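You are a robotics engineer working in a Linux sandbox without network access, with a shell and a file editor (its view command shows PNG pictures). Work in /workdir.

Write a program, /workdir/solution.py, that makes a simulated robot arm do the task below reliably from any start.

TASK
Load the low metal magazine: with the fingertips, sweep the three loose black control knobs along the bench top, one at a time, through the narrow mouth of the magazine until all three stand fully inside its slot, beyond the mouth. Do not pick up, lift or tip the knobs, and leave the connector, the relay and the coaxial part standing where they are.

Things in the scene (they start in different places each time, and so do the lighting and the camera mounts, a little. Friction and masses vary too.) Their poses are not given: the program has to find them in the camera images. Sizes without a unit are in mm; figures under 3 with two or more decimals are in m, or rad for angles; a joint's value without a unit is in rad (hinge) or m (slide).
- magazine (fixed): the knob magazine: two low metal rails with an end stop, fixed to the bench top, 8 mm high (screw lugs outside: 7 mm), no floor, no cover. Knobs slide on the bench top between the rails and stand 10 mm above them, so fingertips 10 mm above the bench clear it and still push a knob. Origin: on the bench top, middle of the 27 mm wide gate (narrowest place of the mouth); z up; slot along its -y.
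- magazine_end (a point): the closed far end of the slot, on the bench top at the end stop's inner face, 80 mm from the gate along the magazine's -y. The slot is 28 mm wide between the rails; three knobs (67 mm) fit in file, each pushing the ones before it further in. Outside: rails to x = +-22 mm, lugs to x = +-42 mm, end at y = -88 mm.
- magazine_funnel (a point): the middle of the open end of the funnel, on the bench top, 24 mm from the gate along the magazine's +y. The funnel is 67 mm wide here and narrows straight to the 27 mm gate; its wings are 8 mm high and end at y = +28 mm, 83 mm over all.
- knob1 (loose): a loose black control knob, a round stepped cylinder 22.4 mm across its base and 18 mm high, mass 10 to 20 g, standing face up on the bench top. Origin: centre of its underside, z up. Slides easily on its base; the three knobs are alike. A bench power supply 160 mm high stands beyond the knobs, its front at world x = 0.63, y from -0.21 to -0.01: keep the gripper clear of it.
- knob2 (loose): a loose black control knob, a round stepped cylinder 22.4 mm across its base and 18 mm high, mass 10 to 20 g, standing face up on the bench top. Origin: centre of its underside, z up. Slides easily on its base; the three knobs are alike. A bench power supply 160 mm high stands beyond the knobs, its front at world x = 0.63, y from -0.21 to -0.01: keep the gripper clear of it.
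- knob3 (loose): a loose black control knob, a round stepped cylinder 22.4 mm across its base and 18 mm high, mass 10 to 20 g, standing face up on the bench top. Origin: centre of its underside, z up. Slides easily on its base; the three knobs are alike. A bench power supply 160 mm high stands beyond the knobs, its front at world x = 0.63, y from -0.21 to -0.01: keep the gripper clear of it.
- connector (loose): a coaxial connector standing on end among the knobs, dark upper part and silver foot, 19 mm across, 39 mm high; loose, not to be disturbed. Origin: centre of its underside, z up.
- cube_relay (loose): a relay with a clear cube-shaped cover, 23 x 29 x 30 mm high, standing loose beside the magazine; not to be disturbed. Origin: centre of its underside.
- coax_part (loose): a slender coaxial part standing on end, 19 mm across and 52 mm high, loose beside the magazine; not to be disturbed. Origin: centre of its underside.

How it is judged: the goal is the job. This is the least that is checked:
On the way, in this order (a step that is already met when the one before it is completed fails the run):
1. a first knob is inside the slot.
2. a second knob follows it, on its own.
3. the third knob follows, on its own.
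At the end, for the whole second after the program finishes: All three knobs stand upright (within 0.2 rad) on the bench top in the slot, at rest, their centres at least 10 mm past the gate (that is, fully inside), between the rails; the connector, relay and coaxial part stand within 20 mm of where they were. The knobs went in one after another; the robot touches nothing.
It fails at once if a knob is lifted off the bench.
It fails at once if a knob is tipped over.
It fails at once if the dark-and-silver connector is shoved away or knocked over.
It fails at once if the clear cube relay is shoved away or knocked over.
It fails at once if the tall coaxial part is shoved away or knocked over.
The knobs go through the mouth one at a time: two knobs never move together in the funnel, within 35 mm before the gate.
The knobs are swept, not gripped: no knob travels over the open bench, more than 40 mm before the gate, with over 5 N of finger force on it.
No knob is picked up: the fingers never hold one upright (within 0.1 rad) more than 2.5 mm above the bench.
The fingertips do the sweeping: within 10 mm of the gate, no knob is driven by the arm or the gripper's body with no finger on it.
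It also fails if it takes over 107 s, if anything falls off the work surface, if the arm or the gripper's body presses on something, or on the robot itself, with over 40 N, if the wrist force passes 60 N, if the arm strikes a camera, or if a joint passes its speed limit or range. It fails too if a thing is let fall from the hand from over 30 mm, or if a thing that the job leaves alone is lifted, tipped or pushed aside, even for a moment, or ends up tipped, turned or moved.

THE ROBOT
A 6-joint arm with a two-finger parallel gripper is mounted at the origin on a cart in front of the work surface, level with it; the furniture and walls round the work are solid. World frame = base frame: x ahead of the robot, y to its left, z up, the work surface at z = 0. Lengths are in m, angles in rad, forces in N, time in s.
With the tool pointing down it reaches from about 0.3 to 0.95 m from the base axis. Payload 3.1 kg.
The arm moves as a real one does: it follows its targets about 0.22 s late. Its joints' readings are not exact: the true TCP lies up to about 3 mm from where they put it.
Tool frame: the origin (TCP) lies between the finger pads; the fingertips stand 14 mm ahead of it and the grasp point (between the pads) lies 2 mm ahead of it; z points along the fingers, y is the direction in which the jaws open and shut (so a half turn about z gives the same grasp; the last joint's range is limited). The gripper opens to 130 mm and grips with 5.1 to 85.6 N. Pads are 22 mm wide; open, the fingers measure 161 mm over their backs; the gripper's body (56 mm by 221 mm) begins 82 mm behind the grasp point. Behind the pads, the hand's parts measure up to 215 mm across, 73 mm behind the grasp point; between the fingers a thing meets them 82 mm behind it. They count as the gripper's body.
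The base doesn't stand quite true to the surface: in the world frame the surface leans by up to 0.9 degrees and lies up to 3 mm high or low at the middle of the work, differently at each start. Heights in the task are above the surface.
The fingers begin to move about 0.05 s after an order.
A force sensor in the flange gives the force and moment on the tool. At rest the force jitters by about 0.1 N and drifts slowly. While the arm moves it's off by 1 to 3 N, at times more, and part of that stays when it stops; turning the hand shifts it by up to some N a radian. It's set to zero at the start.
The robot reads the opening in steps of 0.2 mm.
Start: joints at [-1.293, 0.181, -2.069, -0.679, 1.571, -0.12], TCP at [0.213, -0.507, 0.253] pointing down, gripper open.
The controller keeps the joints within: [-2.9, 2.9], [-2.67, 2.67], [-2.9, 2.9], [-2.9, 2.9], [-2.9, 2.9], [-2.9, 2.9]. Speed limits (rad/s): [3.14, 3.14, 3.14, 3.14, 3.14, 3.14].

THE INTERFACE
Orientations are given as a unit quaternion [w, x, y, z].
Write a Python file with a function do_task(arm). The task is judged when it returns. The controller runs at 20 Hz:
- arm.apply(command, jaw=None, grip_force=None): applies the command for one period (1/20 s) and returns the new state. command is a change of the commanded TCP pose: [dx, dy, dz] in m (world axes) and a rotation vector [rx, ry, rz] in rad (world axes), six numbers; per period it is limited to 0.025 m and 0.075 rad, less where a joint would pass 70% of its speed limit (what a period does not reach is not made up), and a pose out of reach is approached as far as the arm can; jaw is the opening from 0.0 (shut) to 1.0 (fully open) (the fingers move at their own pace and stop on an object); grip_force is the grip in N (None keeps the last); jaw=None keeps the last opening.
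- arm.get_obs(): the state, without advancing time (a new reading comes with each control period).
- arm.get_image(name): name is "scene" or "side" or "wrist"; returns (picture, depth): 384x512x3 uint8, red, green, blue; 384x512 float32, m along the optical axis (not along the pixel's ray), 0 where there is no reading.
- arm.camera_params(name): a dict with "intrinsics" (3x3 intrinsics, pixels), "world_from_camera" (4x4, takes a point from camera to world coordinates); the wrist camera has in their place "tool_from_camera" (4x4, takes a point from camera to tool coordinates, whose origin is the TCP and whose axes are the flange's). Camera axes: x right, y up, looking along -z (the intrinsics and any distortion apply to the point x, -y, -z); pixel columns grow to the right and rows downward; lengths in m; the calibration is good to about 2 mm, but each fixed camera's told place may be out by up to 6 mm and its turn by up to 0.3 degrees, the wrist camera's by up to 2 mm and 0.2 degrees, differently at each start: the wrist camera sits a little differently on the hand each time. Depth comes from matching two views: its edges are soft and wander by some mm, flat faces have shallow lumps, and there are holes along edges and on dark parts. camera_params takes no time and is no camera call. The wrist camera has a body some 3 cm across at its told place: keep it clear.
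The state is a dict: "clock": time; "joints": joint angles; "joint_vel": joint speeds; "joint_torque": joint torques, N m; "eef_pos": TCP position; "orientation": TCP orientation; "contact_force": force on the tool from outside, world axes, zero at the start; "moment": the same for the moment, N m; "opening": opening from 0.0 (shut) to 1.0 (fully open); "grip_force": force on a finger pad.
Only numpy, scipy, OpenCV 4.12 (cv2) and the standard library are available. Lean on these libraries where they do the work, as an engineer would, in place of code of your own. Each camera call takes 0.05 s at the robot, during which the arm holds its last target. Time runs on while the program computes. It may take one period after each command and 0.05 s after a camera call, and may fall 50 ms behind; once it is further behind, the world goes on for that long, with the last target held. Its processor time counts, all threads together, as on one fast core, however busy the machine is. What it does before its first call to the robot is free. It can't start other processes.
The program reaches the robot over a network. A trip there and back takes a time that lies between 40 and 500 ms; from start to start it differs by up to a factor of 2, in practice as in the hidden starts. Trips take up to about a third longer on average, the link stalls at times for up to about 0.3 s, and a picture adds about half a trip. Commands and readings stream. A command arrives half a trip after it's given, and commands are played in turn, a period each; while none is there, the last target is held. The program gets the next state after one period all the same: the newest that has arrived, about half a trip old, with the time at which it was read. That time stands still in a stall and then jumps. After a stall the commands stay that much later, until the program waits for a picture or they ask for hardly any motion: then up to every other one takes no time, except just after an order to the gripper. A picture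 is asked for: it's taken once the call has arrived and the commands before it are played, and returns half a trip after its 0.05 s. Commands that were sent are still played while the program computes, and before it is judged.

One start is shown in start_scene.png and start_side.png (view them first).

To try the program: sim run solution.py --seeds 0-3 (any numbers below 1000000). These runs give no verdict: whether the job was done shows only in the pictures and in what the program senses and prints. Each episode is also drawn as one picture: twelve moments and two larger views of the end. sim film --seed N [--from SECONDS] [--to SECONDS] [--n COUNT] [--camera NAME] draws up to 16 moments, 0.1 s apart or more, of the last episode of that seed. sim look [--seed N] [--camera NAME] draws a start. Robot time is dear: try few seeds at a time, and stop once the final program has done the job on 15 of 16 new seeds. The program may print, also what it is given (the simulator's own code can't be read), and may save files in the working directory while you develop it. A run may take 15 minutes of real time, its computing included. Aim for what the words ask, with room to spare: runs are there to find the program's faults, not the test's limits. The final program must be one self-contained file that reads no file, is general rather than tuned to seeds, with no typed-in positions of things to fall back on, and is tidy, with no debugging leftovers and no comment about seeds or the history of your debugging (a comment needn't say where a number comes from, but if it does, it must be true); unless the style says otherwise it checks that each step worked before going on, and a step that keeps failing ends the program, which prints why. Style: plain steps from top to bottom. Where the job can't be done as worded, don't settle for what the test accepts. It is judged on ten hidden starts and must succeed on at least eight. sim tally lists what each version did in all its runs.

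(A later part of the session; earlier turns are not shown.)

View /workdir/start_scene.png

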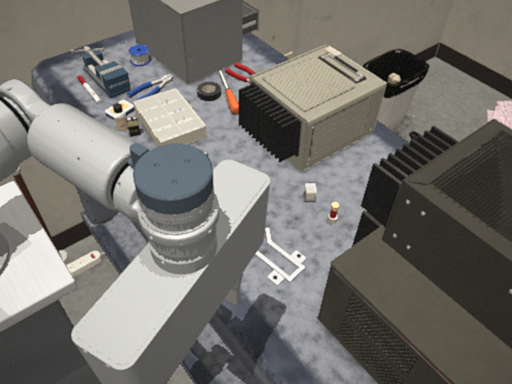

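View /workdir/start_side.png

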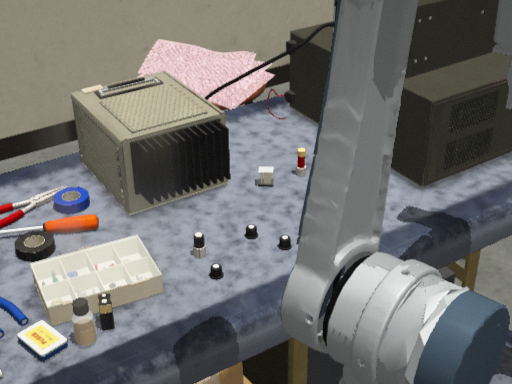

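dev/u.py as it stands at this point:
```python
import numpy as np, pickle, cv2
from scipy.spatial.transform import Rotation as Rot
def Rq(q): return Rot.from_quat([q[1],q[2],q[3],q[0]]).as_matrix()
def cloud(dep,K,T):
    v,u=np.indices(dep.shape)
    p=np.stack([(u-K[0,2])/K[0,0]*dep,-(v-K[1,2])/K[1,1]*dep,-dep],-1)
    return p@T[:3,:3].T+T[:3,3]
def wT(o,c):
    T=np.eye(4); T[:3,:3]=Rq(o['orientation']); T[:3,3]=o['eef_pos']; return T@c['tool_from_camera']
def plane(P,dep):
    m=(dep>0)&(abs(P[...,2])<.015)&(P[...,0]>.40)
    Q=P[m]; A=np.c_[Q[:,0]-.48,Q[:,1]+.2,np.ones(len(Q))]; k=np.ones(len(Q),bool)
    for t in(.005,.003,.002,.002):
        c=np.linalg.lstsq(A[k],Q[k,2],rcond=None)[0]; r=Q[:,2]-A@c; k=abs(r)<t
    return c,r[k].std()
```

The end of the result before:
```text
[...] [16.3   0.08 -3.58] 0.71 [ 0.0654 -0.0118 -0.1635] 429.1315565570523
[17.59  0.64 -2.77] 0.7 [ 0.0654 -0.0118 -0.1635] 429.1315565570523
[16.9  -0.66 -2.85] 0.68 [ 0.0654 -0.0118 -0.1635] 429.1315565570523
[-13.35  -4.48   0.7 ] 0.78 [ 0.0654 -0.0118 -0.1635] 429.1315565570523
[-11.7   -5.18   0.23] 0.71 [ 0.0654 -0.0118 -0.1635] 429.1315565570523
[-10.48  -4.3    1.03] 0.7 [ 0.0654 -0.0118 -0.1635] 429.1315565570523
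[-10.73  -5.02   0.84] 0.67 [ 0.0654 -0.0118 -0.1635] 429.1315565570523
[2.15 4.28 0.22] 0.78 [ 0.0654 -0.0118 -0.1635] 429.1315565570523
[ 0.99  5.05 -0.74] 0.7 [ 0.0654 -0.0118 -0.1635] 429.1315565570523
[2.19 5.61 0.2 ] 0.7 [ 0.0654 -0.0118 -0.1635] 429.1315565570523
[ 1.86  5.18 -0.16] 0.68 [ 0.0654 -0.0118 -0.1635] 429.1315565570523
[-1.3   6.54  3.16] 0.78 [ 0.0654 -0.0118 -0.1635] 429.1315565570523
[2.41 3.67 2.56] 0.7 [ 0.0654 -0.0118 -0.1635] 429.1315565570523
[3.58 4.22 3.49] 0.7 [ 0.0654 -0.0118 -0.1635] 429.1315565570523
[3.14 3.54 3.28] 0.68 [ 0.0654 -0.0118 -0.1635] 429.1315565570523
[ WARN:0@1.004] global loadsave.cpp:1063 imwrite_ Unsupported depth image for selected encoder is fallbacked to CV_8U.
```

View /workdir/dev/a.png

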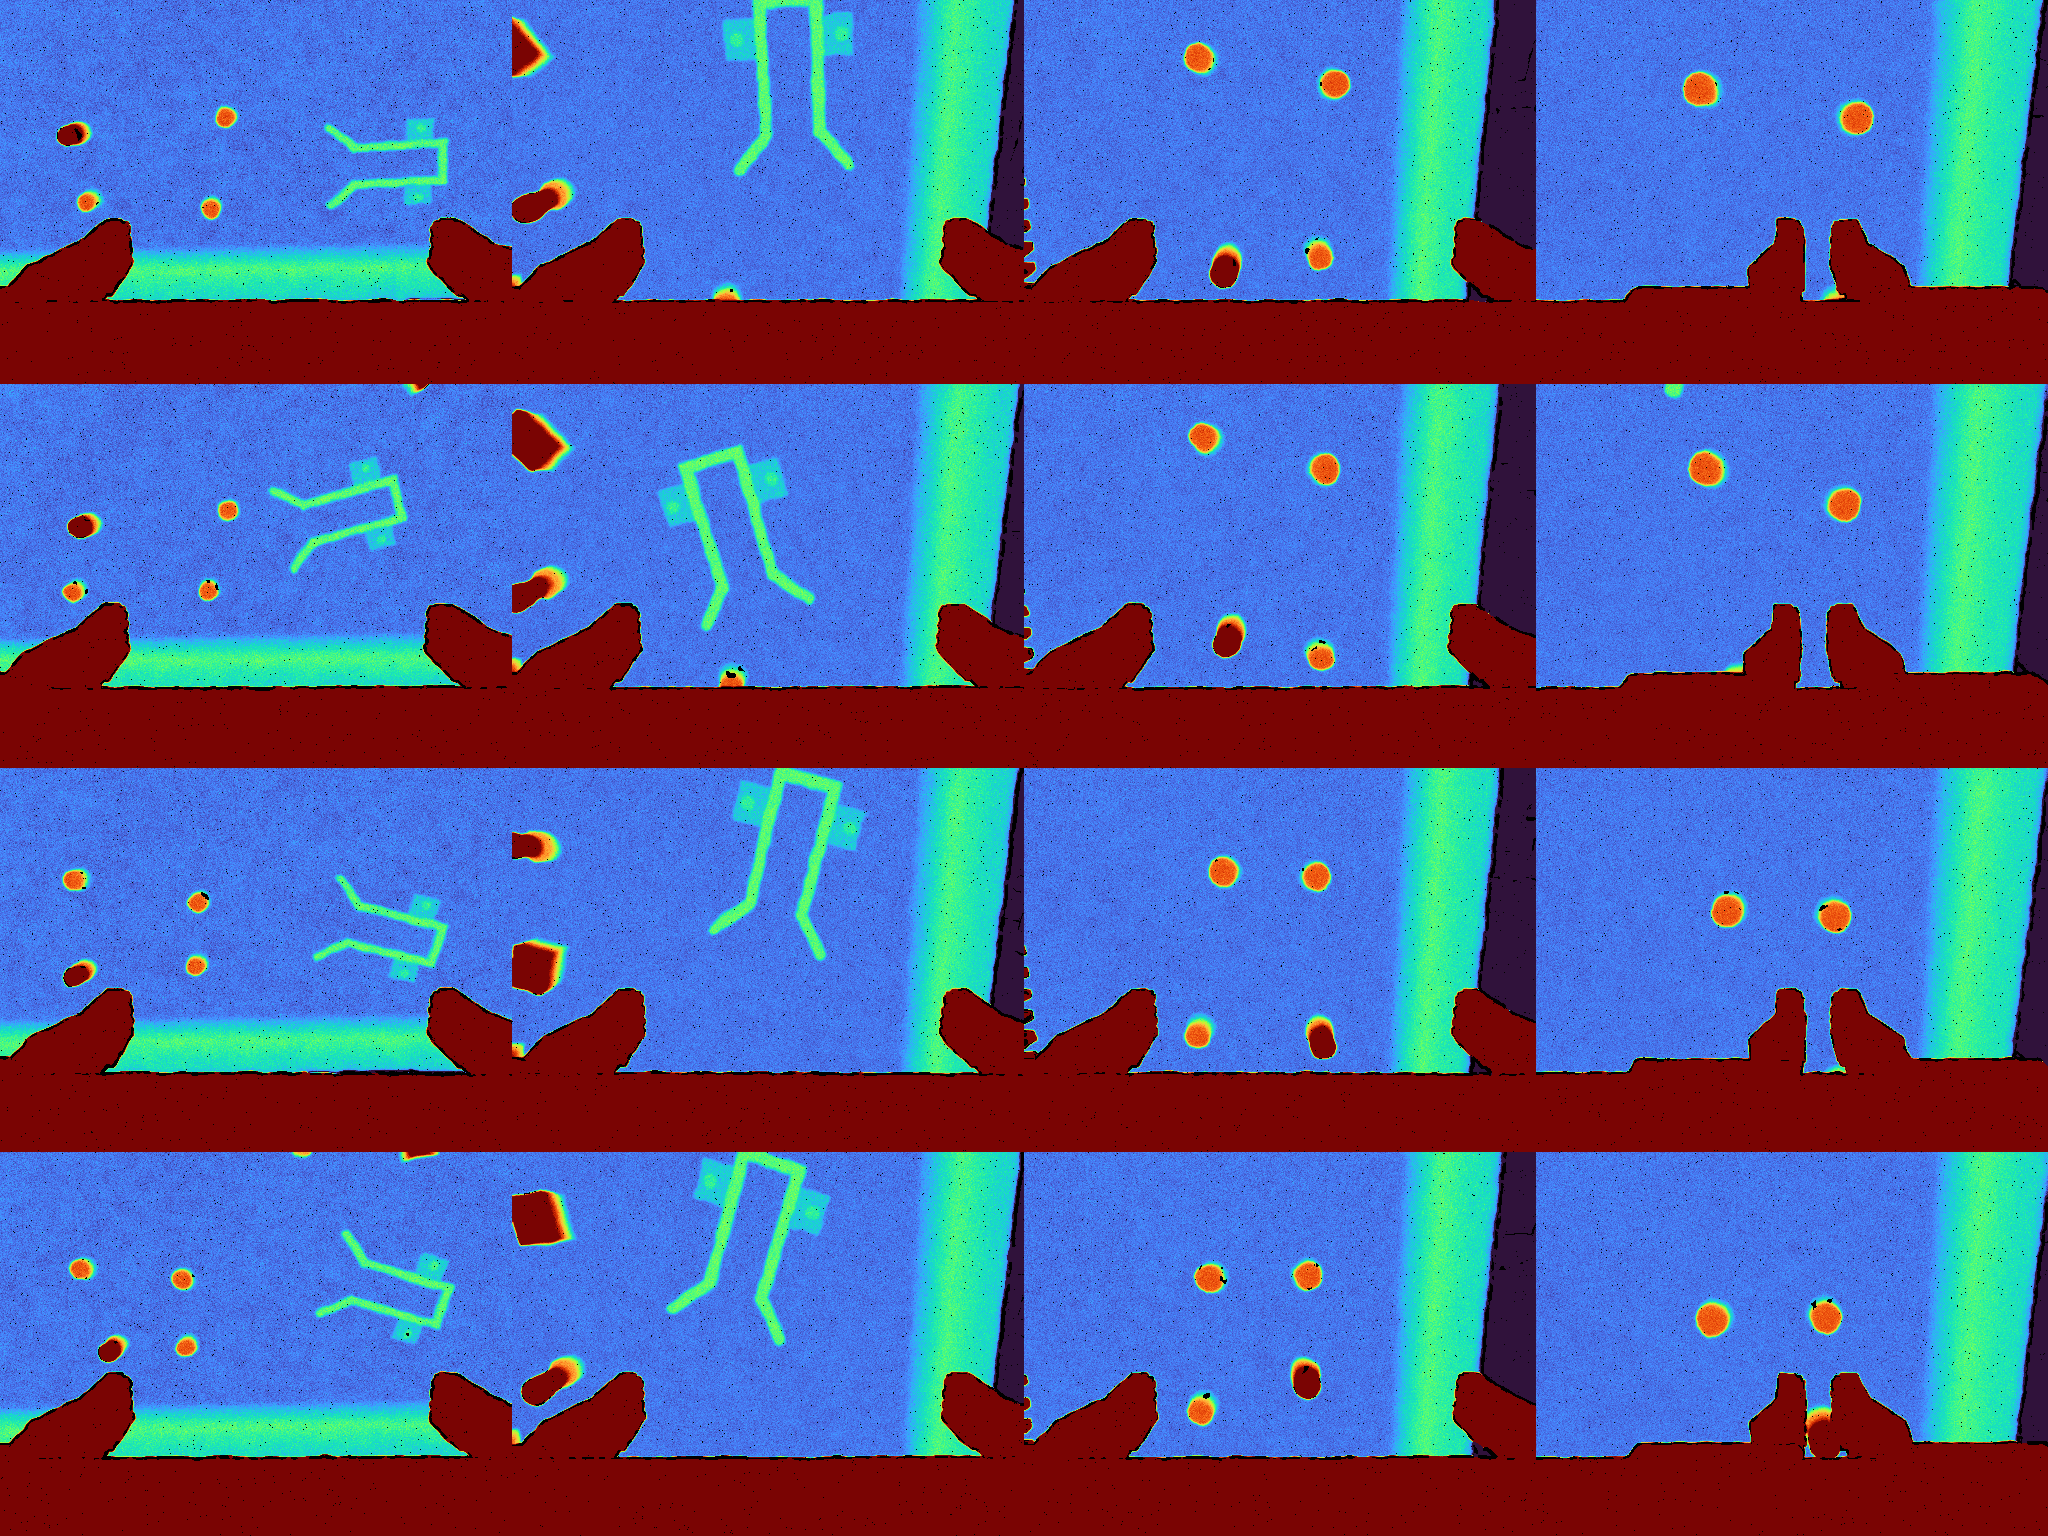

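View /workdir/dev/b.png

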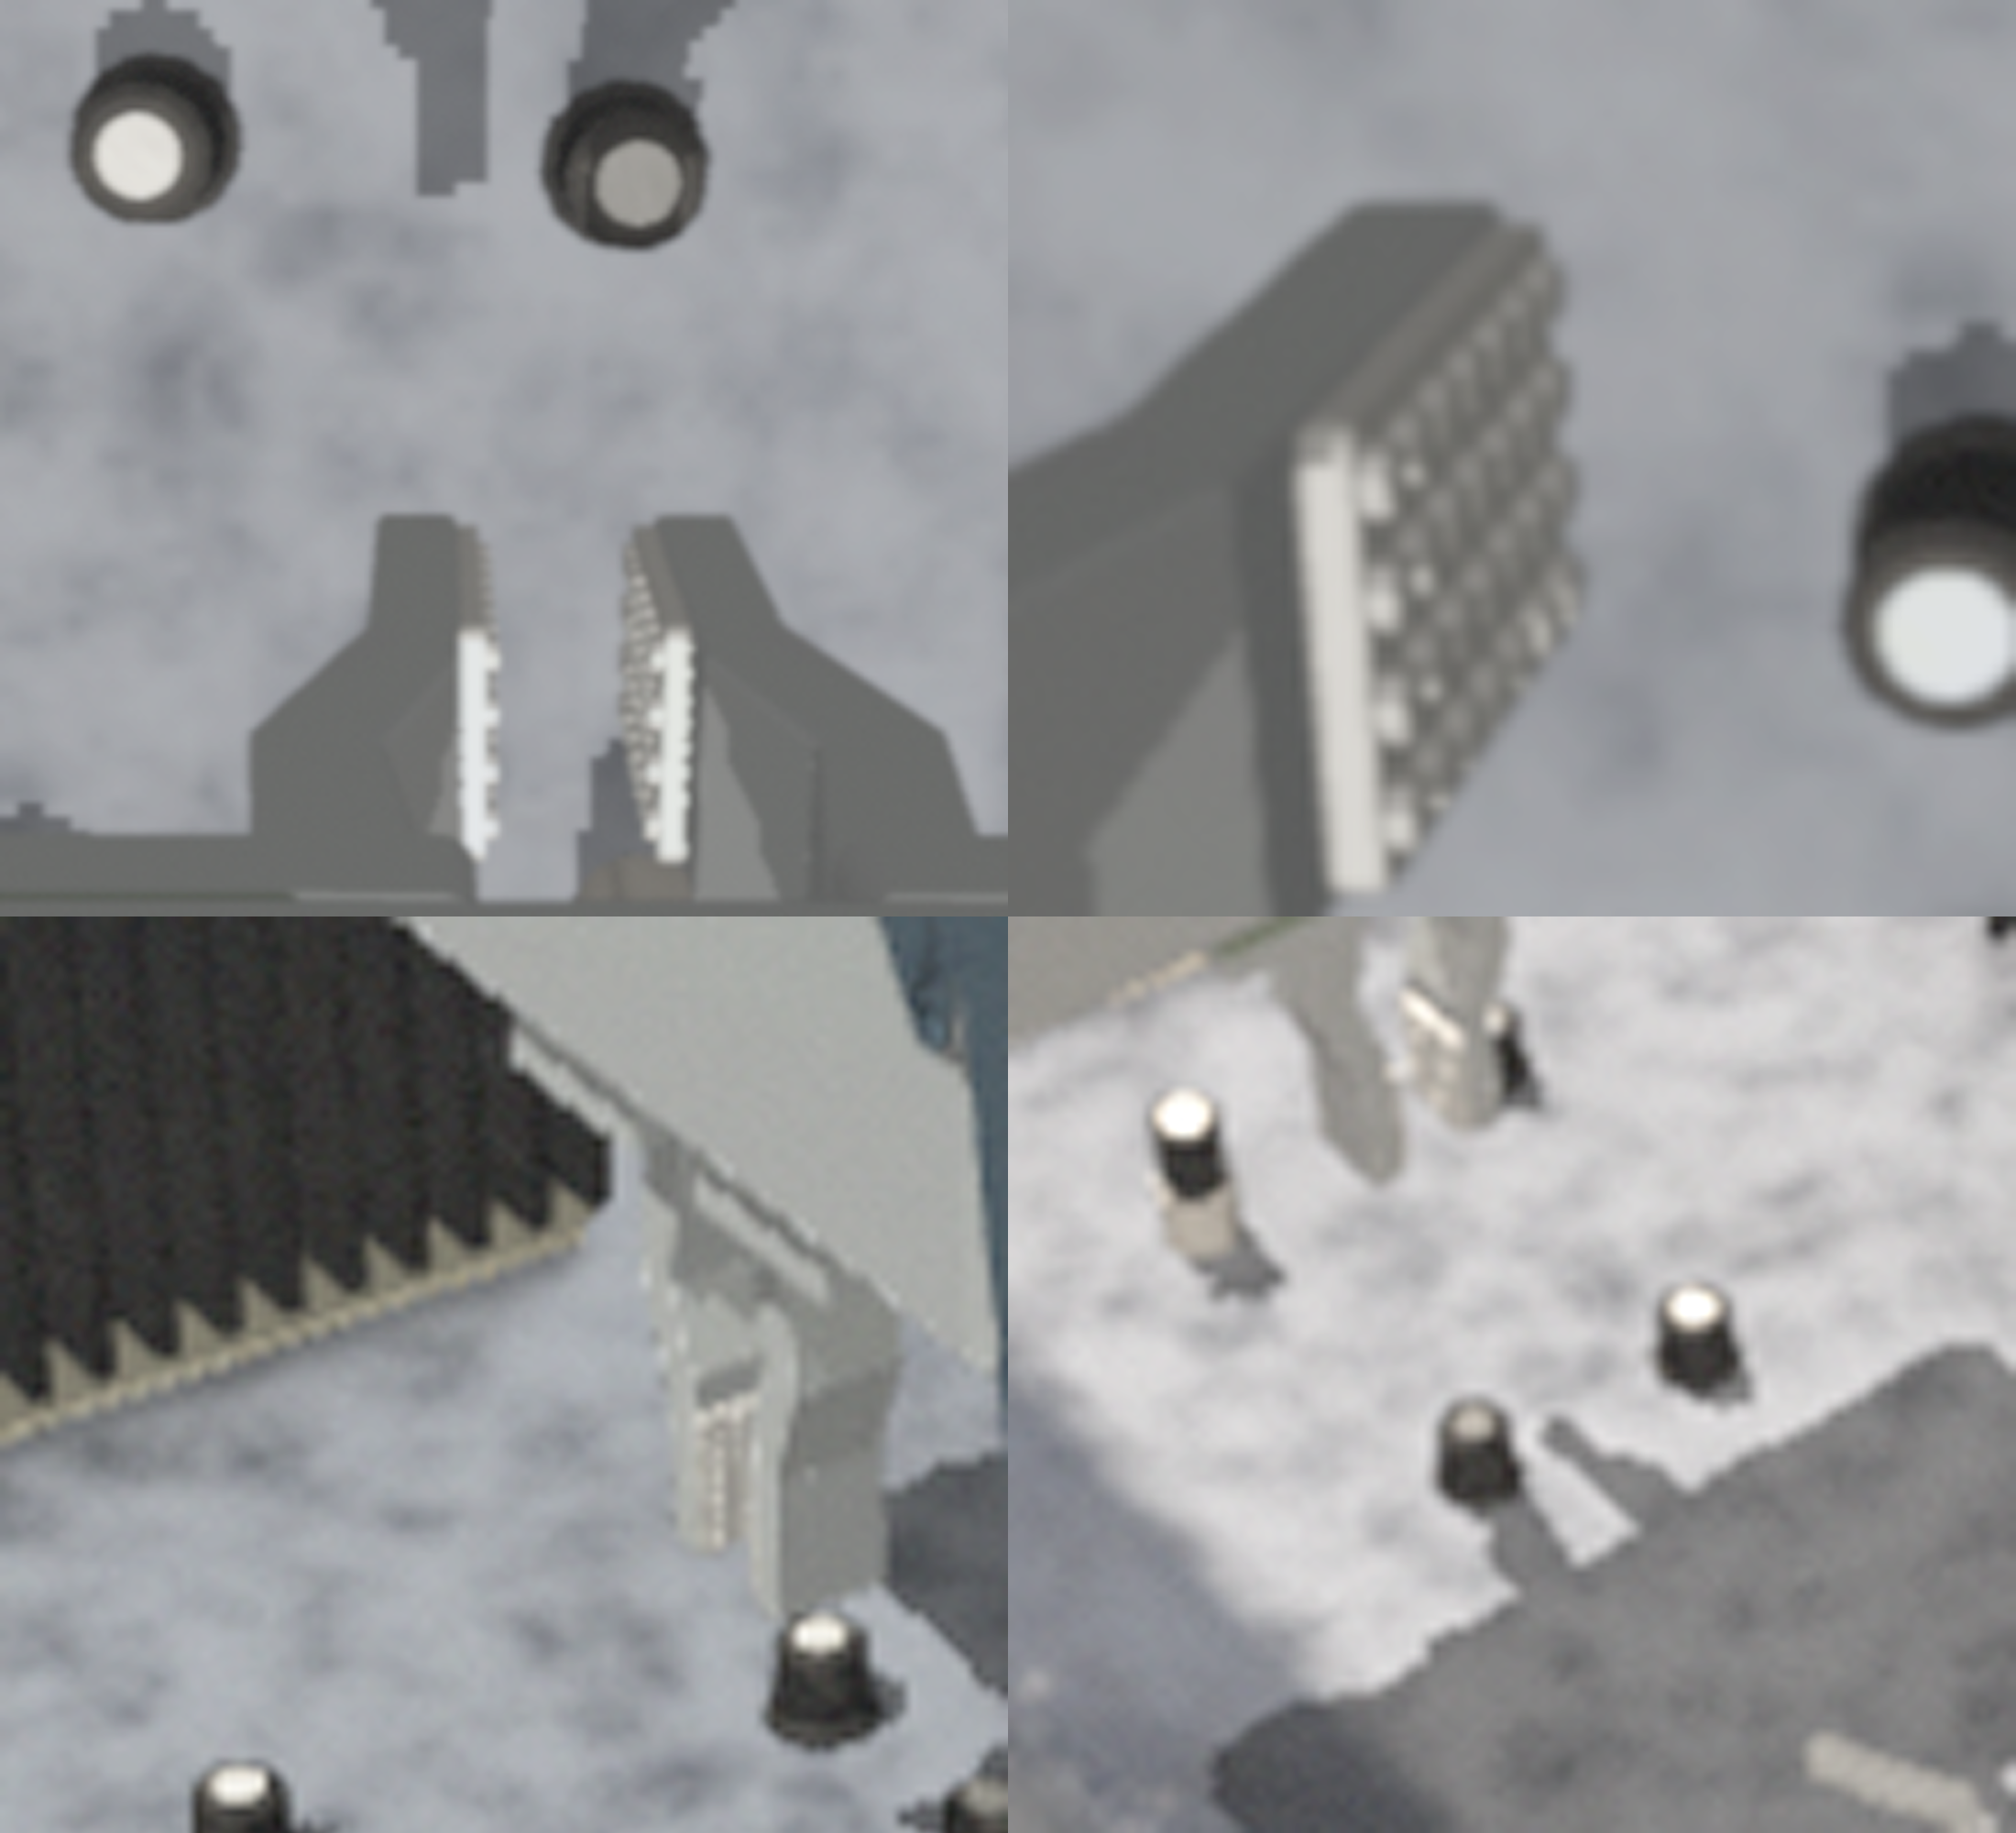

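```bash
cd /workdir/dev; cat > v3.py <<'E'
from u import *
import glob
np.set_printoptions(linewidth=200,suppress=True,precision=2)
for f in sorted(glob.glob('p1_*.pkl')):
    shots,log=pickle.load(open(f,'rb')); print(f)
    w=[s for s in shots if s[0]=='wrist']
    for n,(im,dep),c,o in w:
        P=cloud(dep,c['intrinsics'],wT(o,c)); pl,s=plane(P,dep)
        h=P[...,2]-pl[0]*(P[...,0]-.48)-pl[1]*(P[...,1]+.2)-pl[2]
        m=((h>.014)&(h<.06)&(dep>0)&(P[...,0]>.39)&(P[...,0]<.6)).astype(np.uint8); m=cv2.morphologyEx(m,cv2.MORPH_OPEN,np.ones((3,3)))
        k,lab=cv2.connectedComponents(m); out=[]
        for i in range(1,k):
            s=lab==i
            if s.sum()<60: continue
            t=np.percentile(h[s],80); s&=h>t-.003
            out.append(np.r_[P[s][:,:2].mean(0),np.median(h[s])]*1000)
        print('  ',*sorted(out,key=lambda a:a[1]))
    n,(im,dep),c,o=w[3]
    P=cloud(dep,c['intrinsics'],c['tool_from_camera'])*1000
    for z0 in range(-70,20,6):
        s=(dep>0)&(P[...,2]>z0)&(P[...,2]<z0+6)&(P[...,0]>5)&(abs(P[...,1])<60)&(P[...,0]<20)
        if s.sum()>20 and f==sorted(glob.glob('p1_*.pkl'))[2]:
            Q=P[s]; L=Q[Q[:,1]<0]; R=Q[Q[:,1]>0]
            print(z0,s.sum(),np.median(Q[:,0]).round(1),np.percentile(L[:,1],[2,98]),np.percentile(R[:,1],[2,98]))
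shots,log=pickle.load(open(sorted(glob.glob('p1_*.pkl'))[3],'rb'))
cum=np.cumsum([l[0][:3] for l in log],0)+log[0][1]['eef_pos']
for i in range(130,len(log),2): print(i,round(log[i][1]['clock'],2),cum[i]*1000,log[i][1]['eef_pos']*1000,log[i][1]['contact_force'],log[i][1]['opening'])
E
python3 v3.py
```

```text
p1_1799220858617.pkl
   [ 519.78 -184.75   18.42] [ 433.84 -169.58   18.23] [441.19 -52.4   18.3 ] [505.67 -49.61  38.22]
   [ 518.89 -193.66   19.21]
   [ 521.1  -183.68   18.28] [ 435.5  -167.88   18.49] [442.71 -51.2   18.26] [506.65 -48.08  38.28]
   [ 520.45 -184.36   18.32] [ 434.8  -168.89   18.42]
p1_1799220858689.pkl
   [ 514.7  -187.58   18.14] [ 439.86 -168.14   18.06] [501.52 -60.08  38.15] [438.31 -41.39  18.48]
   [ 515.83 -192.14   18.49]
   [ 517.34 -186.35   18.38] [ 442.28 -167.42   18.39] [504.4  -59.25  38.19] [441.92 -40.57  18.36]
   [ 516.76 -186.89   18.41] [ 442.19 -167.91   18.41]
p1_1799220858736.pkl
   [ 505.46 -159.26   18.21] [ 446.38 -155.71   18.12] [441.27 -49.64  38.18] [525.67 -49.52  18.19]
  
   [ 506.27 -155.63   18.33] [ 447.24 -152.7    18.28] [442.78 -47.06  37.87] [526.85 -45.38  18.29]
   [ 506.4  -155.8    18.41] [ 446.86 -152.75   18.34]
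-70 348 16.9 [-50.36  -9.45] [ 6.58 48.82]
-64 141 13.2 [-52.47  -7.27] [ 5.25 54.51]
-58 153 10.1 [-53.47  -3.72] [ 5.4  49.48]
-52 523 8.9 [-36.47 -10.53] [12.77 46.14]
-46 578 9.0 [-23.12 -13.49] [13.57 26.55]
-40 612 8.9 [-23.99 -12.92] [13.05 23.56]
-34 598 8.9 [-22.71 -11.28] [11.03 23.17]
-28 485 8.9 [-21.33  -9.86] [ 9.25 22.24]
-22 320 8.9 [-19.46  -9.39] [ 8.89 20.04]
-16 410 8.6 [-16.41  -7.07] [ 6.3  16.32]
-10 283 8.8 [-16.44  -6.74] [ 6.18 17.04]
-4 262 8.8 [-16.73  -7.77] [ 6.31 16.67]
2 246 8.9 [-16.57  -7.41] [ 6.7  17.04]
8 118 8.8 [-16.69  -7.35] [ 7.15 17.14]
14 28 7.0 [-16.63  -7.13] [ 8.77 17.88]
p1_1799220859187.pkl
   [ 450.91 -146.06   18.35] [ 513.13 -144.58   18.17] [451.56 -81.36  38.19] [522.31 -54.85  18.26]
  
   [ 452.75 -143.39   18.35] [ 515.06 -141.76   18.46] [453.72 -78.31  38.13] [523.96 -52.21  18.17]
   [ 452.09 -143.76   18.42] [ 514.56 -142.47   18.35] [452.95 -79.39  38.57]
130 6.8 [ 479.42 -269.47  127.19] [ 480.17 -269.86  130.23] [ 1.92 -0.47  0.29] 1.0
132 6.9 [ 479.42 -269.47  127.19] [ 480.04 -269.93  130.08] [ 1.61 -0.8   0.51] 1.0
134 6.99 [ 479.42 -269.47  127.19] [ 479.97 -269.96  130.01] [ 2.37 -0.33  0.19] 1.0
136 7.09 [ 479.42 -269.47  127.19] [ 479.92 -269.97  129.96] [ 1.66 -0.26 -0.17] 1.0
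138 7.19 [ 479.42 -269.47  127.19] [ 479.9  -269.97  129.93] [ 2.16 -0.46  0.25] 1.0
140 7.65 [ 479.42 -269.47  127.19] [ 479.87 -269.96  129.89] [ 2.05 -0.63  0.18] 1.0
142 7.7 [ 478.86 -264.71  127.2 ] [ 479.87 -269.96  129.89] [ 1.91 -0.6   0.16] 1.0
144 7.86 [ 477.35 -251.8   127.21] [ 479.86 -269.96  129.89] [ 1.86 -0.58 -0.08] 1.0
146 7.94 [ 475.13 -232.76  127.22] [ 479.86 -269.96  129.89] [ 2.05 -0.19  0.07] 1.0
148 8.04 [ 472.43 -209.65  127.23] [ 479.43 -269.62  129.58] [ 2.08 -0.55  0.07] 1.0
150 8.16 [ 469.49 -184.49  127.25] [ 476.81 -265.84  128.35] [ 1.55 -1.87 -0.26] 1.0
152 8.26 [ 466.55 -159.34  127.27] [ 476.23 -253.45  128.68] [ 3.3  -2.36 -0.15] 1.0
154 8.34 [ 463.84 -136.22  127.28] [ 475.35 -238.79  129.09] [ 1.6  -2.43  1.45] 1.0
156 8.46 [ 461.62 -117.19  127.3 ] [ 473.31 -213.73  129.51] [ 1.45 -1.2   0.43] 1.0
158 8.55 [ 460.11 -104.27  127.3 ] [ 471.13 -192.05  129.62] [ 2.29 -1.77 -0.6 ] 1.0
160 8.62 [459.55 -99.51 127.31] [ 469.28 -173.71  129.67] [ 2.1  -3.12 -1.16] 1.0
162 8.76 [459.55 -99.51 127.31] [ 466.6  -141.24  129.74] [4.25 1.   0.11] 1.0
164 8.82 [459.55 -99.51 127.31] [ 464.9  -128.3   129.76] [ 1.86 -0.01 -1.76] 1.0
166 8.95 [459.55 -99.51 127.31] [ 462.37 -110.76  129.83] [ 0.26 -0.73 -0.46] 1.0
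168 9.03 [459.55 -99.51 127.31] [ 461.42 -105.36  129.9 ] [ 1.81 -0.68  0.48] 1.0
170 9.14 [459.55 -99.51 127.31] [ 460.64 -101.69  129.97] [ 2.17 -0.51  0.31] 1.0
172 9.25 [459.55 -99.51 127.31] [ 460.3  -100.63  129.98] [ 1.97 -0.91  0.2 ] 1.0
174 9.35 [459.55 -99.51 127.31] [ 460.14 -100.32  129.98] [ 2.39 -1.11 -0.05] 1.0
176 9.43 [459.55 -99.51 127.31] [ 460.08 -100.23  129.98] [ 2.14 -0.96  0.13] 1.0
178 9.56 [459.55 -99.51 127.31] [ 460.03 -100.13  129.99] [ 2.43 -0.69  0.11] 1.0
180 9.64 [459.55 -99.51 127.31] [ 460.02 -100.09  129.99] [ 2.53 -1.28 -0.07] 1.0
182 10.43 [459.55 -99.51 127.31] [460.02 -99.96 130.  ] [ 2.23 -1.46 -0.12] 1.0
184 10.53 [ 459.55 -102.04  122.26] [460.02 -99.96 130.  ] [ 2.31 -1.05 -0.08] 1.0
186 10.64 [ 459.54 -107.87  110.63] [460.02 -99.96 130.  ] [ 1.86 -1.31 -0.14] 1.0
188 10.73 [ 459.54 -114.36   97.68] [460.09 -99.99 130.06] [ 2.19 -1.36 -0.52] 0.9358490566037737
190 10.79 [ 459.53 -118.86   88.68] [ 460.48 -100.1   130.23] [ 1.27 -1.31  0.98] 0.8226415094339623
192 10.93 [ 459.53 -119.55   87.31] [ 460.86 -103.15  123.74] [ 2.3  -1.15  0.04] 0.5245283018867924
194 11.03 [ 459.53 -119.55   87.31] [ 460.75 -108.3   113.03] [ 2.32 -1.46  0.54] 0.2754716981132076
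196 11.14 [ 459.53 -119.55   87.31] [ 460.43 -113.68  102.05] [ 0.88 -1.   -0.09] 0.12075471698113209
198 11.22 [ 459.53 -119.55   87.31] [ 460.07 -116.84   96.78] [ 1.13 -0.03 -1.94] 0.10377358490566038
200 11.29 [ 459.53 -119.55   87.31] [ 459.54 -119.98   93.74] [ 1.57 -1.32 -0.59] 0.1
202 11.43 [ 459.53 -119.55   87.31] [ 459.73 -120.64   91.38] [ 2.2  -1.11 -0.53] 0.1
204 11.51 [ 459.53 -119.55   87.31] [ 459.88 -120.46   90.8 ] [ 2.09 -0.74 -0.53] 0.1
206 11.62 [ 459.53 -119.55   87.31] [ 460.14 -119.64   90.4 ] [ 1.7  -0.94  0.51] 0.1
208 11.74 [ 459.53 -119.55   87.31] [ 460.56 -118.36   90.2 ] [ 2.28 -1.21 -0.05] 0.1
210 11.83 [ 459.53 -119.55   87.31] [ 460.46 -118.66   90.1 ] [ 2.18 -0.91 -0.23] 0.1
212 12.28 [ 459.53 -119.55   87.31] [ 460.08 -119.94   90.04] [ 2.38 -1.   -0.33] 0.1
214 13.05 [ 459.53 -119.55   87.31] [ 460.04 -120.06   90.04] [ 2.25 -0.67 -0.14] 0.1
```

```bash
cd /workdir/dev; cat > v4.py <<'E'
from u import *
import glob
from scipy.spatial import cKDTree
np.set_printoptions(linewidth=200,suppress=True,precision=2)
canv=[]
for f in sorted(glob.glob('p1_*.pkl')):
    shots,log=pickle.load(open(f,'rb')); print(f)
    w=[s for s in shots if s[0]=='wrist']; row=[]
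    for j,(n,(im,dep),c,o) in enumerate(w):
        P=cloud(dep,c['intrinsics'],c['tool_from_camera'])*1000
        x,y,z=P[...,0],P[...,1],P[...,2]; g=o['opening']*65
        body=(dep>0)&(z<-84); 
        A=np.c_[y[body],z[body]+100,np.ones(body.sum())]
        face=(dep>0)&(z>-12)&(z<6)&(x>5)&(x<14)&(abs(abs(y)-g-6)<9)
        L=y[face&(y<0)];R=y[face&(y>0)]
        print(j,'face x',np.median(x[face]).round(2),'mid',((L.mean()+R.mean())/2).round(2),'half',((R.mean()-L.mean())/2-g).round(2),'body',np.percentile(x[body],[10,50,90]),np.percentile(z[body],[1,50,99]))
        if j in(2,3):
            cv=np.zeros((500,720,3),np.uint8); s=(dep>0)&(z<25)&(z>-95)&(abs(y)<89)
            col=cv2.applyColorMap(np.clip((x+15)/45*255,0,255).astype(np.uint8),cv2.COLORMAP_TURBO)
            cv[((z[s]+95)*4).astype(int),((y[s]+90)*4).astype(int)]=col[s]; cv[109*4]=128; row.append(cv)
    canv.append(np.hstack(row))
    n,(im,dep),c,o=[s for s in shots if s[0]=='side'][0]
cv2.imwrite('a.png',np.vstack(canv))
# psu
for f in sorted(glob.glob('p1_*.pkl')):
    shots,log=pickle.load(open(f,'rb'))
    for n,(im,dep),c,o in shots:
        P=cloud(dep,c['intrinsics'],wT(o,c) if n=='wrist' else c['world_from_camera'])
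        s=(dep>0)&(P[...,2]>.02)&(P[...,2]<.16)&(P[...,0]>.60)&(P[...,0]<.7)&(abs(P[...,1]+.11)<.08)
        if s.sum()>50: print(n,s.sum(),np.percentile(P[s][:,0],[2,10,50])*1000)
E
python3 v4.py
```

View /workdir/dev/a.png

```text
p1_1799220858617.pkl
0 face x 9.63 mid -0.46 half 3.25 body [25.16 25.67 26.18] [-112.3  -102.38  -87.96]
1 face x 9.64 mid -0.46 half 3.4 body [25.17 25.67 26.2 ] [-112.32 -102.38  -87.93]
2 face x 9.66 mid -0.42 half 3.27 body [25.16 25.67 26.2 ] [-112.32 -102.4   -87.94]
3 face x 10.02 mid -0.56 half 4.83 body [25.16 25.67 26.18] [-112.3  -102.3   -87.38]
p1_1799220858689.pkl
0 face x 8.93 mid -1.69 half 3.4 body [24.35 24.84 25.36] [-111.24 -101.51  -87.52]
1 face x 9.04 mid -1.79 half 3.35 body [24.34 24.84 25.35] [-111.22 -101.45  -87.57]
2 face x 8.88 mid -1.89 half 3.41 body [24.34 24.84 25.35] [-111.21 -101.51  -87.53]
3 face x 9.28 mid -2.04 half 4.88 body [24.33 24.84 25.35] [-111.19 -101.39  -86.87]
p1_1799220858736.pkl
0 face x 8.57 mid -0.21 half 3.3 body [23.75 24.26 24.77] [-110.47 -100.9   -87.1 ]
1 face x 8.47 mid -0.1 half 3.5 body [23.75 24.25 24.77] [-110.46 -100.87  -87.21]
2 face x 8.56 mid -0.16 half 3.36 body [23.75 24.26 24.77] [-110.48 -100.89  -87.18]
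3 face x 8.84 mid -0.48 half 4.95 body [23.73 24.24 24.77] [-110.45 -100.77  -86.67]
p1_1799220859187.pkl
0 face x 8.71 mid 0.21 half 3.41 body [24.02 24.52 25.05] [-110.84 -101.23  -87.55]
1 face x 8.77 mid 0.16 half 3.52 body [24.03 24.52 25.04] [-110.8  -101.21  -87.58]
2 face x 8.68 mid 0.14 half 3.52 body [24.03 24.53 25.04] [-110.87 -101.26  -87.63]
3 face x 8.99 mid -0.16 half 4.94 body [24.02 24.53 25.05] [-110.82 -101.16  -86.95]
wrist 351 [610.01 621.63 624.06]
scene 3631 [619.2  620.88 640.59]
scene 3290 [619.43 621.16 640.17]
side 5247 [617.93 621.76 629.39]
wrist 229 [604.12 620.93 626.49]
scene 3927 [622.2  623.84 637.37]
scene 3633 [621.32 623.52 640.44]
side 5106 [620.89 625.   635.11]
wrist 342 [613.46 620.79 623.17]
scene 3738 [617.62 619.75 637.03]
scene 3699 [617.63 619.57 639.21]
side 4542 [624.58 629.23 636.69]
wrist 231 [605.61 620.59 623.91]
scene 3853 [619.59 621.43 633.46]
scene 3546 [618.89 621.17 637.23]
side 4617 [618.31 623.17 630.88]
```

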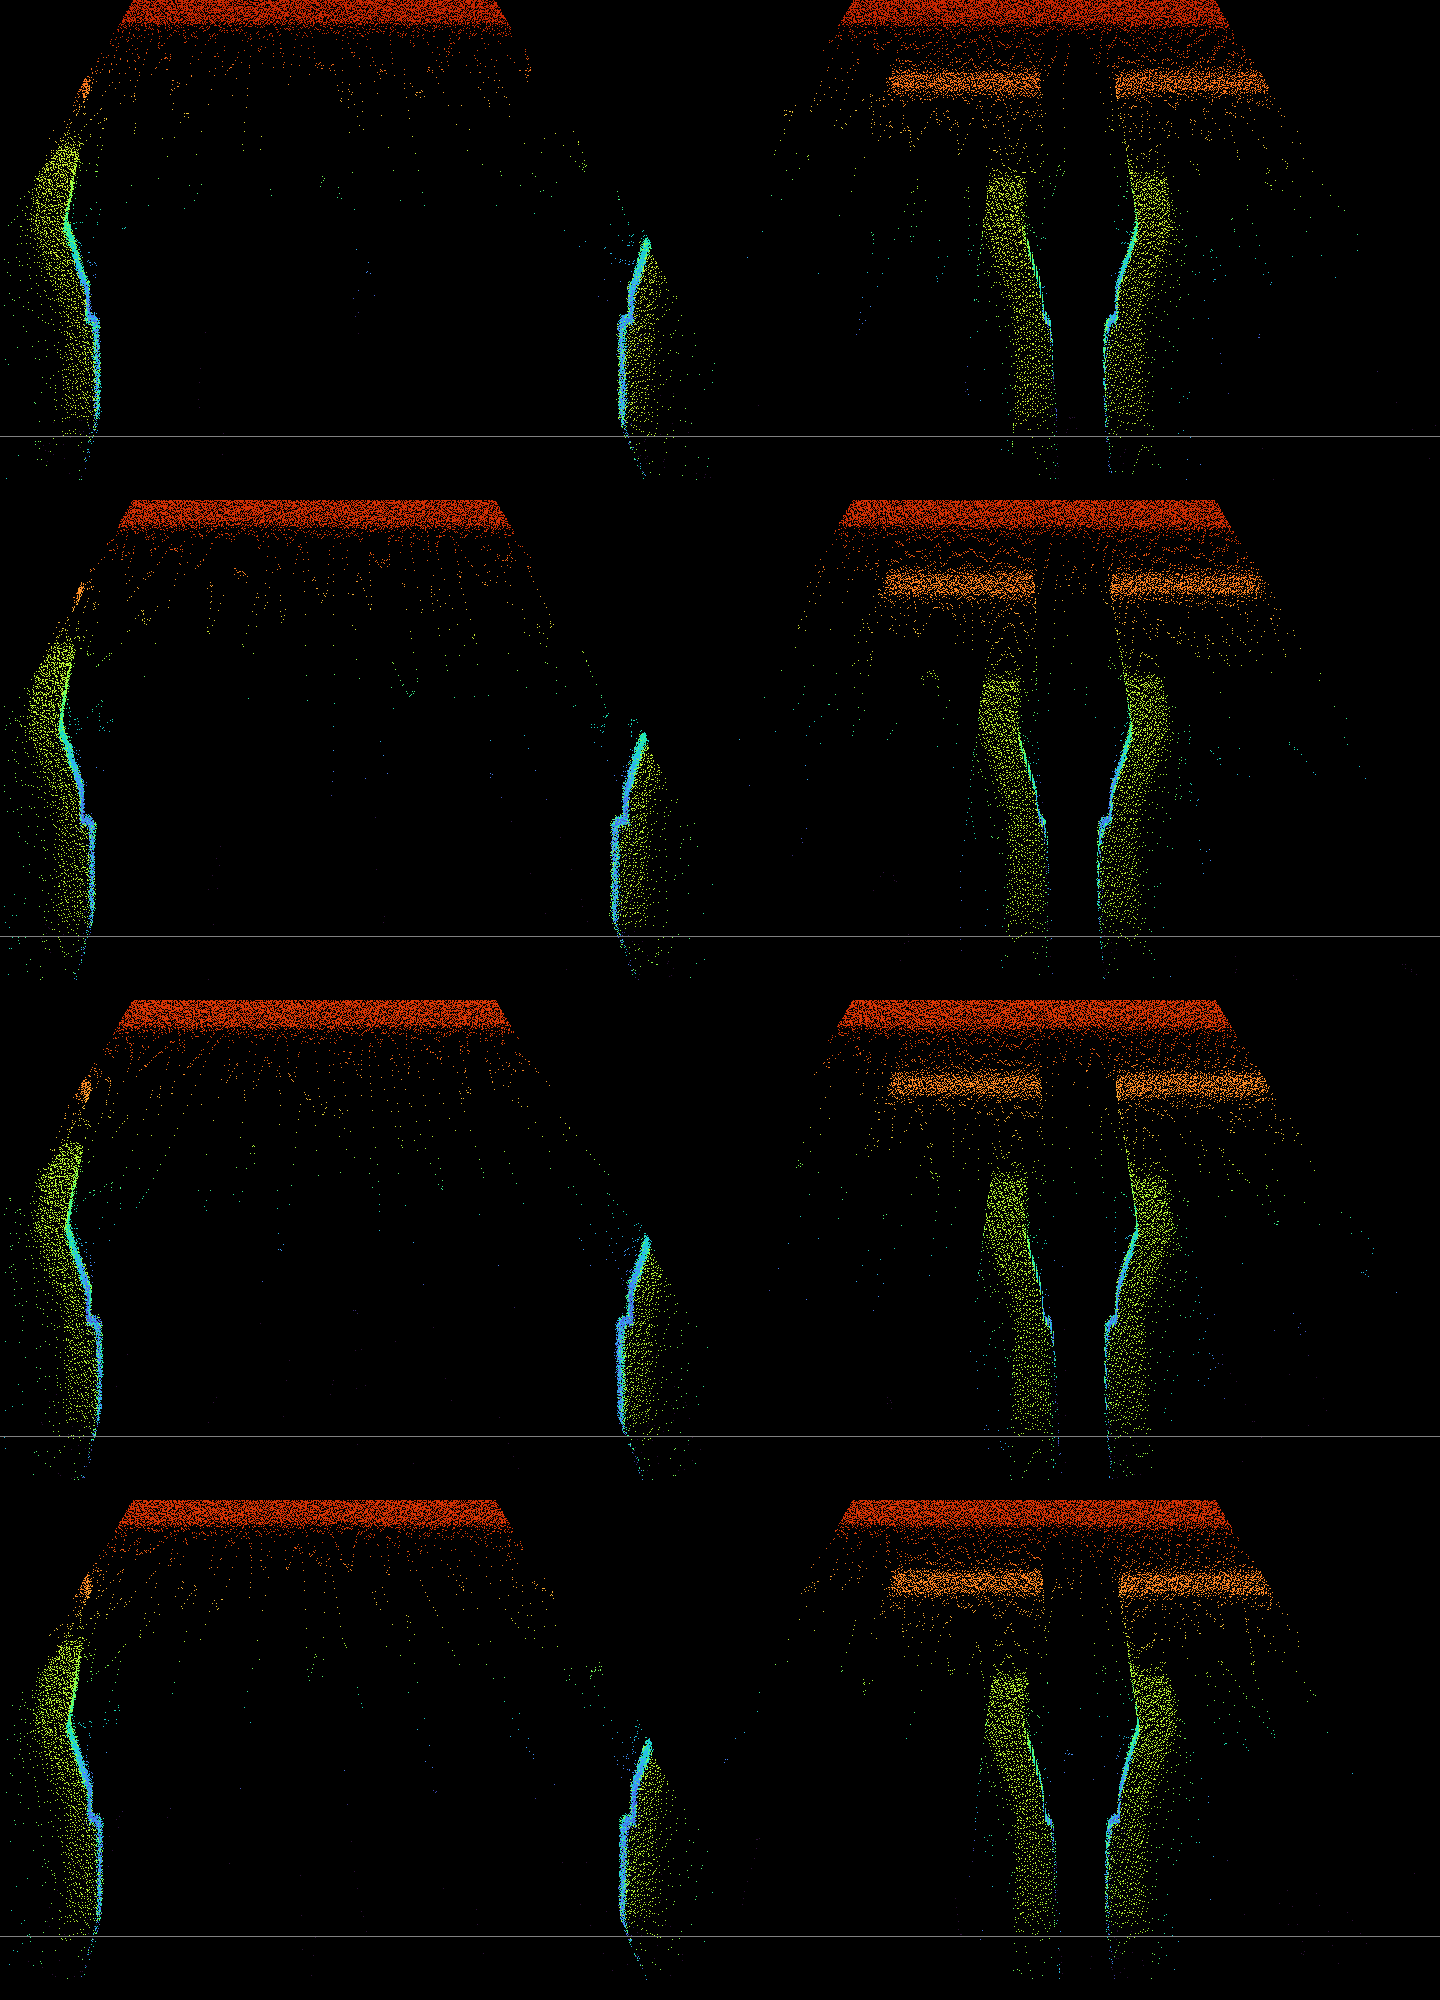

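```bash
cd /workdir/dev; cat > v5.py <<'E'
from u import *
import glob
from scipy import ndimage as ni, optimize as op
half=[(0,13.5),(-24,33.5),(-28,36.8),(-24,41.5),(2,22),(88,22)]
out=np.array(half+[(a,-b) for a,b in half[::-1]]+[(1,-14),(80,-14),(80,14),(1,14)])
T=np.zeros((800,800),np.float32); cv2.fillPoly(T,[np.round((out[:,::-1]*4+[400,240])*16).astype(np.int32)],1,shift=4); T=cv2.GaussianBlur(T,(0,0),5)
rows=[]
for f,g in zip(sorted(glob.glob('p1_*.pkl')),[(.475,-.29,-92),(.495,-.255,-75),(.487,-.29,-105),(.51,-.29,-105)]):
    shots,log=pickle.load(open(f,'rb'))
    n,(im,dep),c,o=shots[1]; W=wT(o,c);K=c['intrinsics']
    P=cloud(dep,K,W); pl,s=plane(P,dep); h=P[...,2]-pl[0]*(P[...,0]-.48)-pl[1]*(P[...,1]+.2)-pl[2]
    s=(dep>0)&(h<.011)&(P[...,0]>.41); Q=P[s][::3,:2]*1000; H=np.clip(h[s][::3]/.008,0,1)
    def loc(p): d=Q-p[:2]; return d@[np.cos(p[2]),np.sin(p[2])],d@[-np.sin(p[2]),np.cos(p[2])]
    p=np.array([g[0]*1000,g[1]*1000,np.radians(g[2])])
    for sg in(40,16,1):
        TT=cv2.GaussianBlur(T,(0,0),sg)
        def r(p): a,b=loc(p); return ni.map_coordinates(TT,[a*4+240,b*4+400],order=1)-H
        p=op.least_squares(r,p,x_scale=[1,1,.02],diff_step=1e-4).x
    print(p)
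    a,b=np.mgrid[-45:100:.25,-55:55:.25]
    X=(p[0]+a*np.cos(p[2])-b*np.sin(p[2]))/1000;Y=(p[1]+a*np.sin(p[2])+b*np.cos(p[2]))/1000;Z=pl[0]*(X-.48)+pl[1]*(Y+.2)+pl[2]+.008
    C=(np.stack([X,Y,Z],-1)-W[:3,3])@W[:3,:3]
    u=(K[0,2]+K[0,0]*C[...,0]/-C[...,2]).astype('f4');v=(K[1,2]+K[1,1]*C[...,1]/C[...,2]).astype('f4')
    A=cv2.remap(im[...,::-1].copy(),u,v,cv2.INTER_CUBIC); B=cv2.applyColorMap(np.clip(cv2.remap(h.astype('f4'),u,v,1)*20000+30,0,255).astype('u1'),cv2.COLORMAP_TURBO)
    for I in(A,B): cv2.polylines(I,[np.round(out[:,::-1]*4+[220,180]).astype(np.int32)],True,(0,0,255))
    rows.append(np.vstack([A,B]))
cv2.imwrite('a.png',np.hstack(rows))
E
python3 v5.py
```

View /workdir/dev/a.png

```text
[ 473.37155619 -305.80169518   -1.51506842]
[ 504.58159941 -261.80293442   -1.29685855]
[ 484.94711166 -300.58112469   -1.81000534]
[ 511.76371337 -302.50762295   -1.85756763]
```

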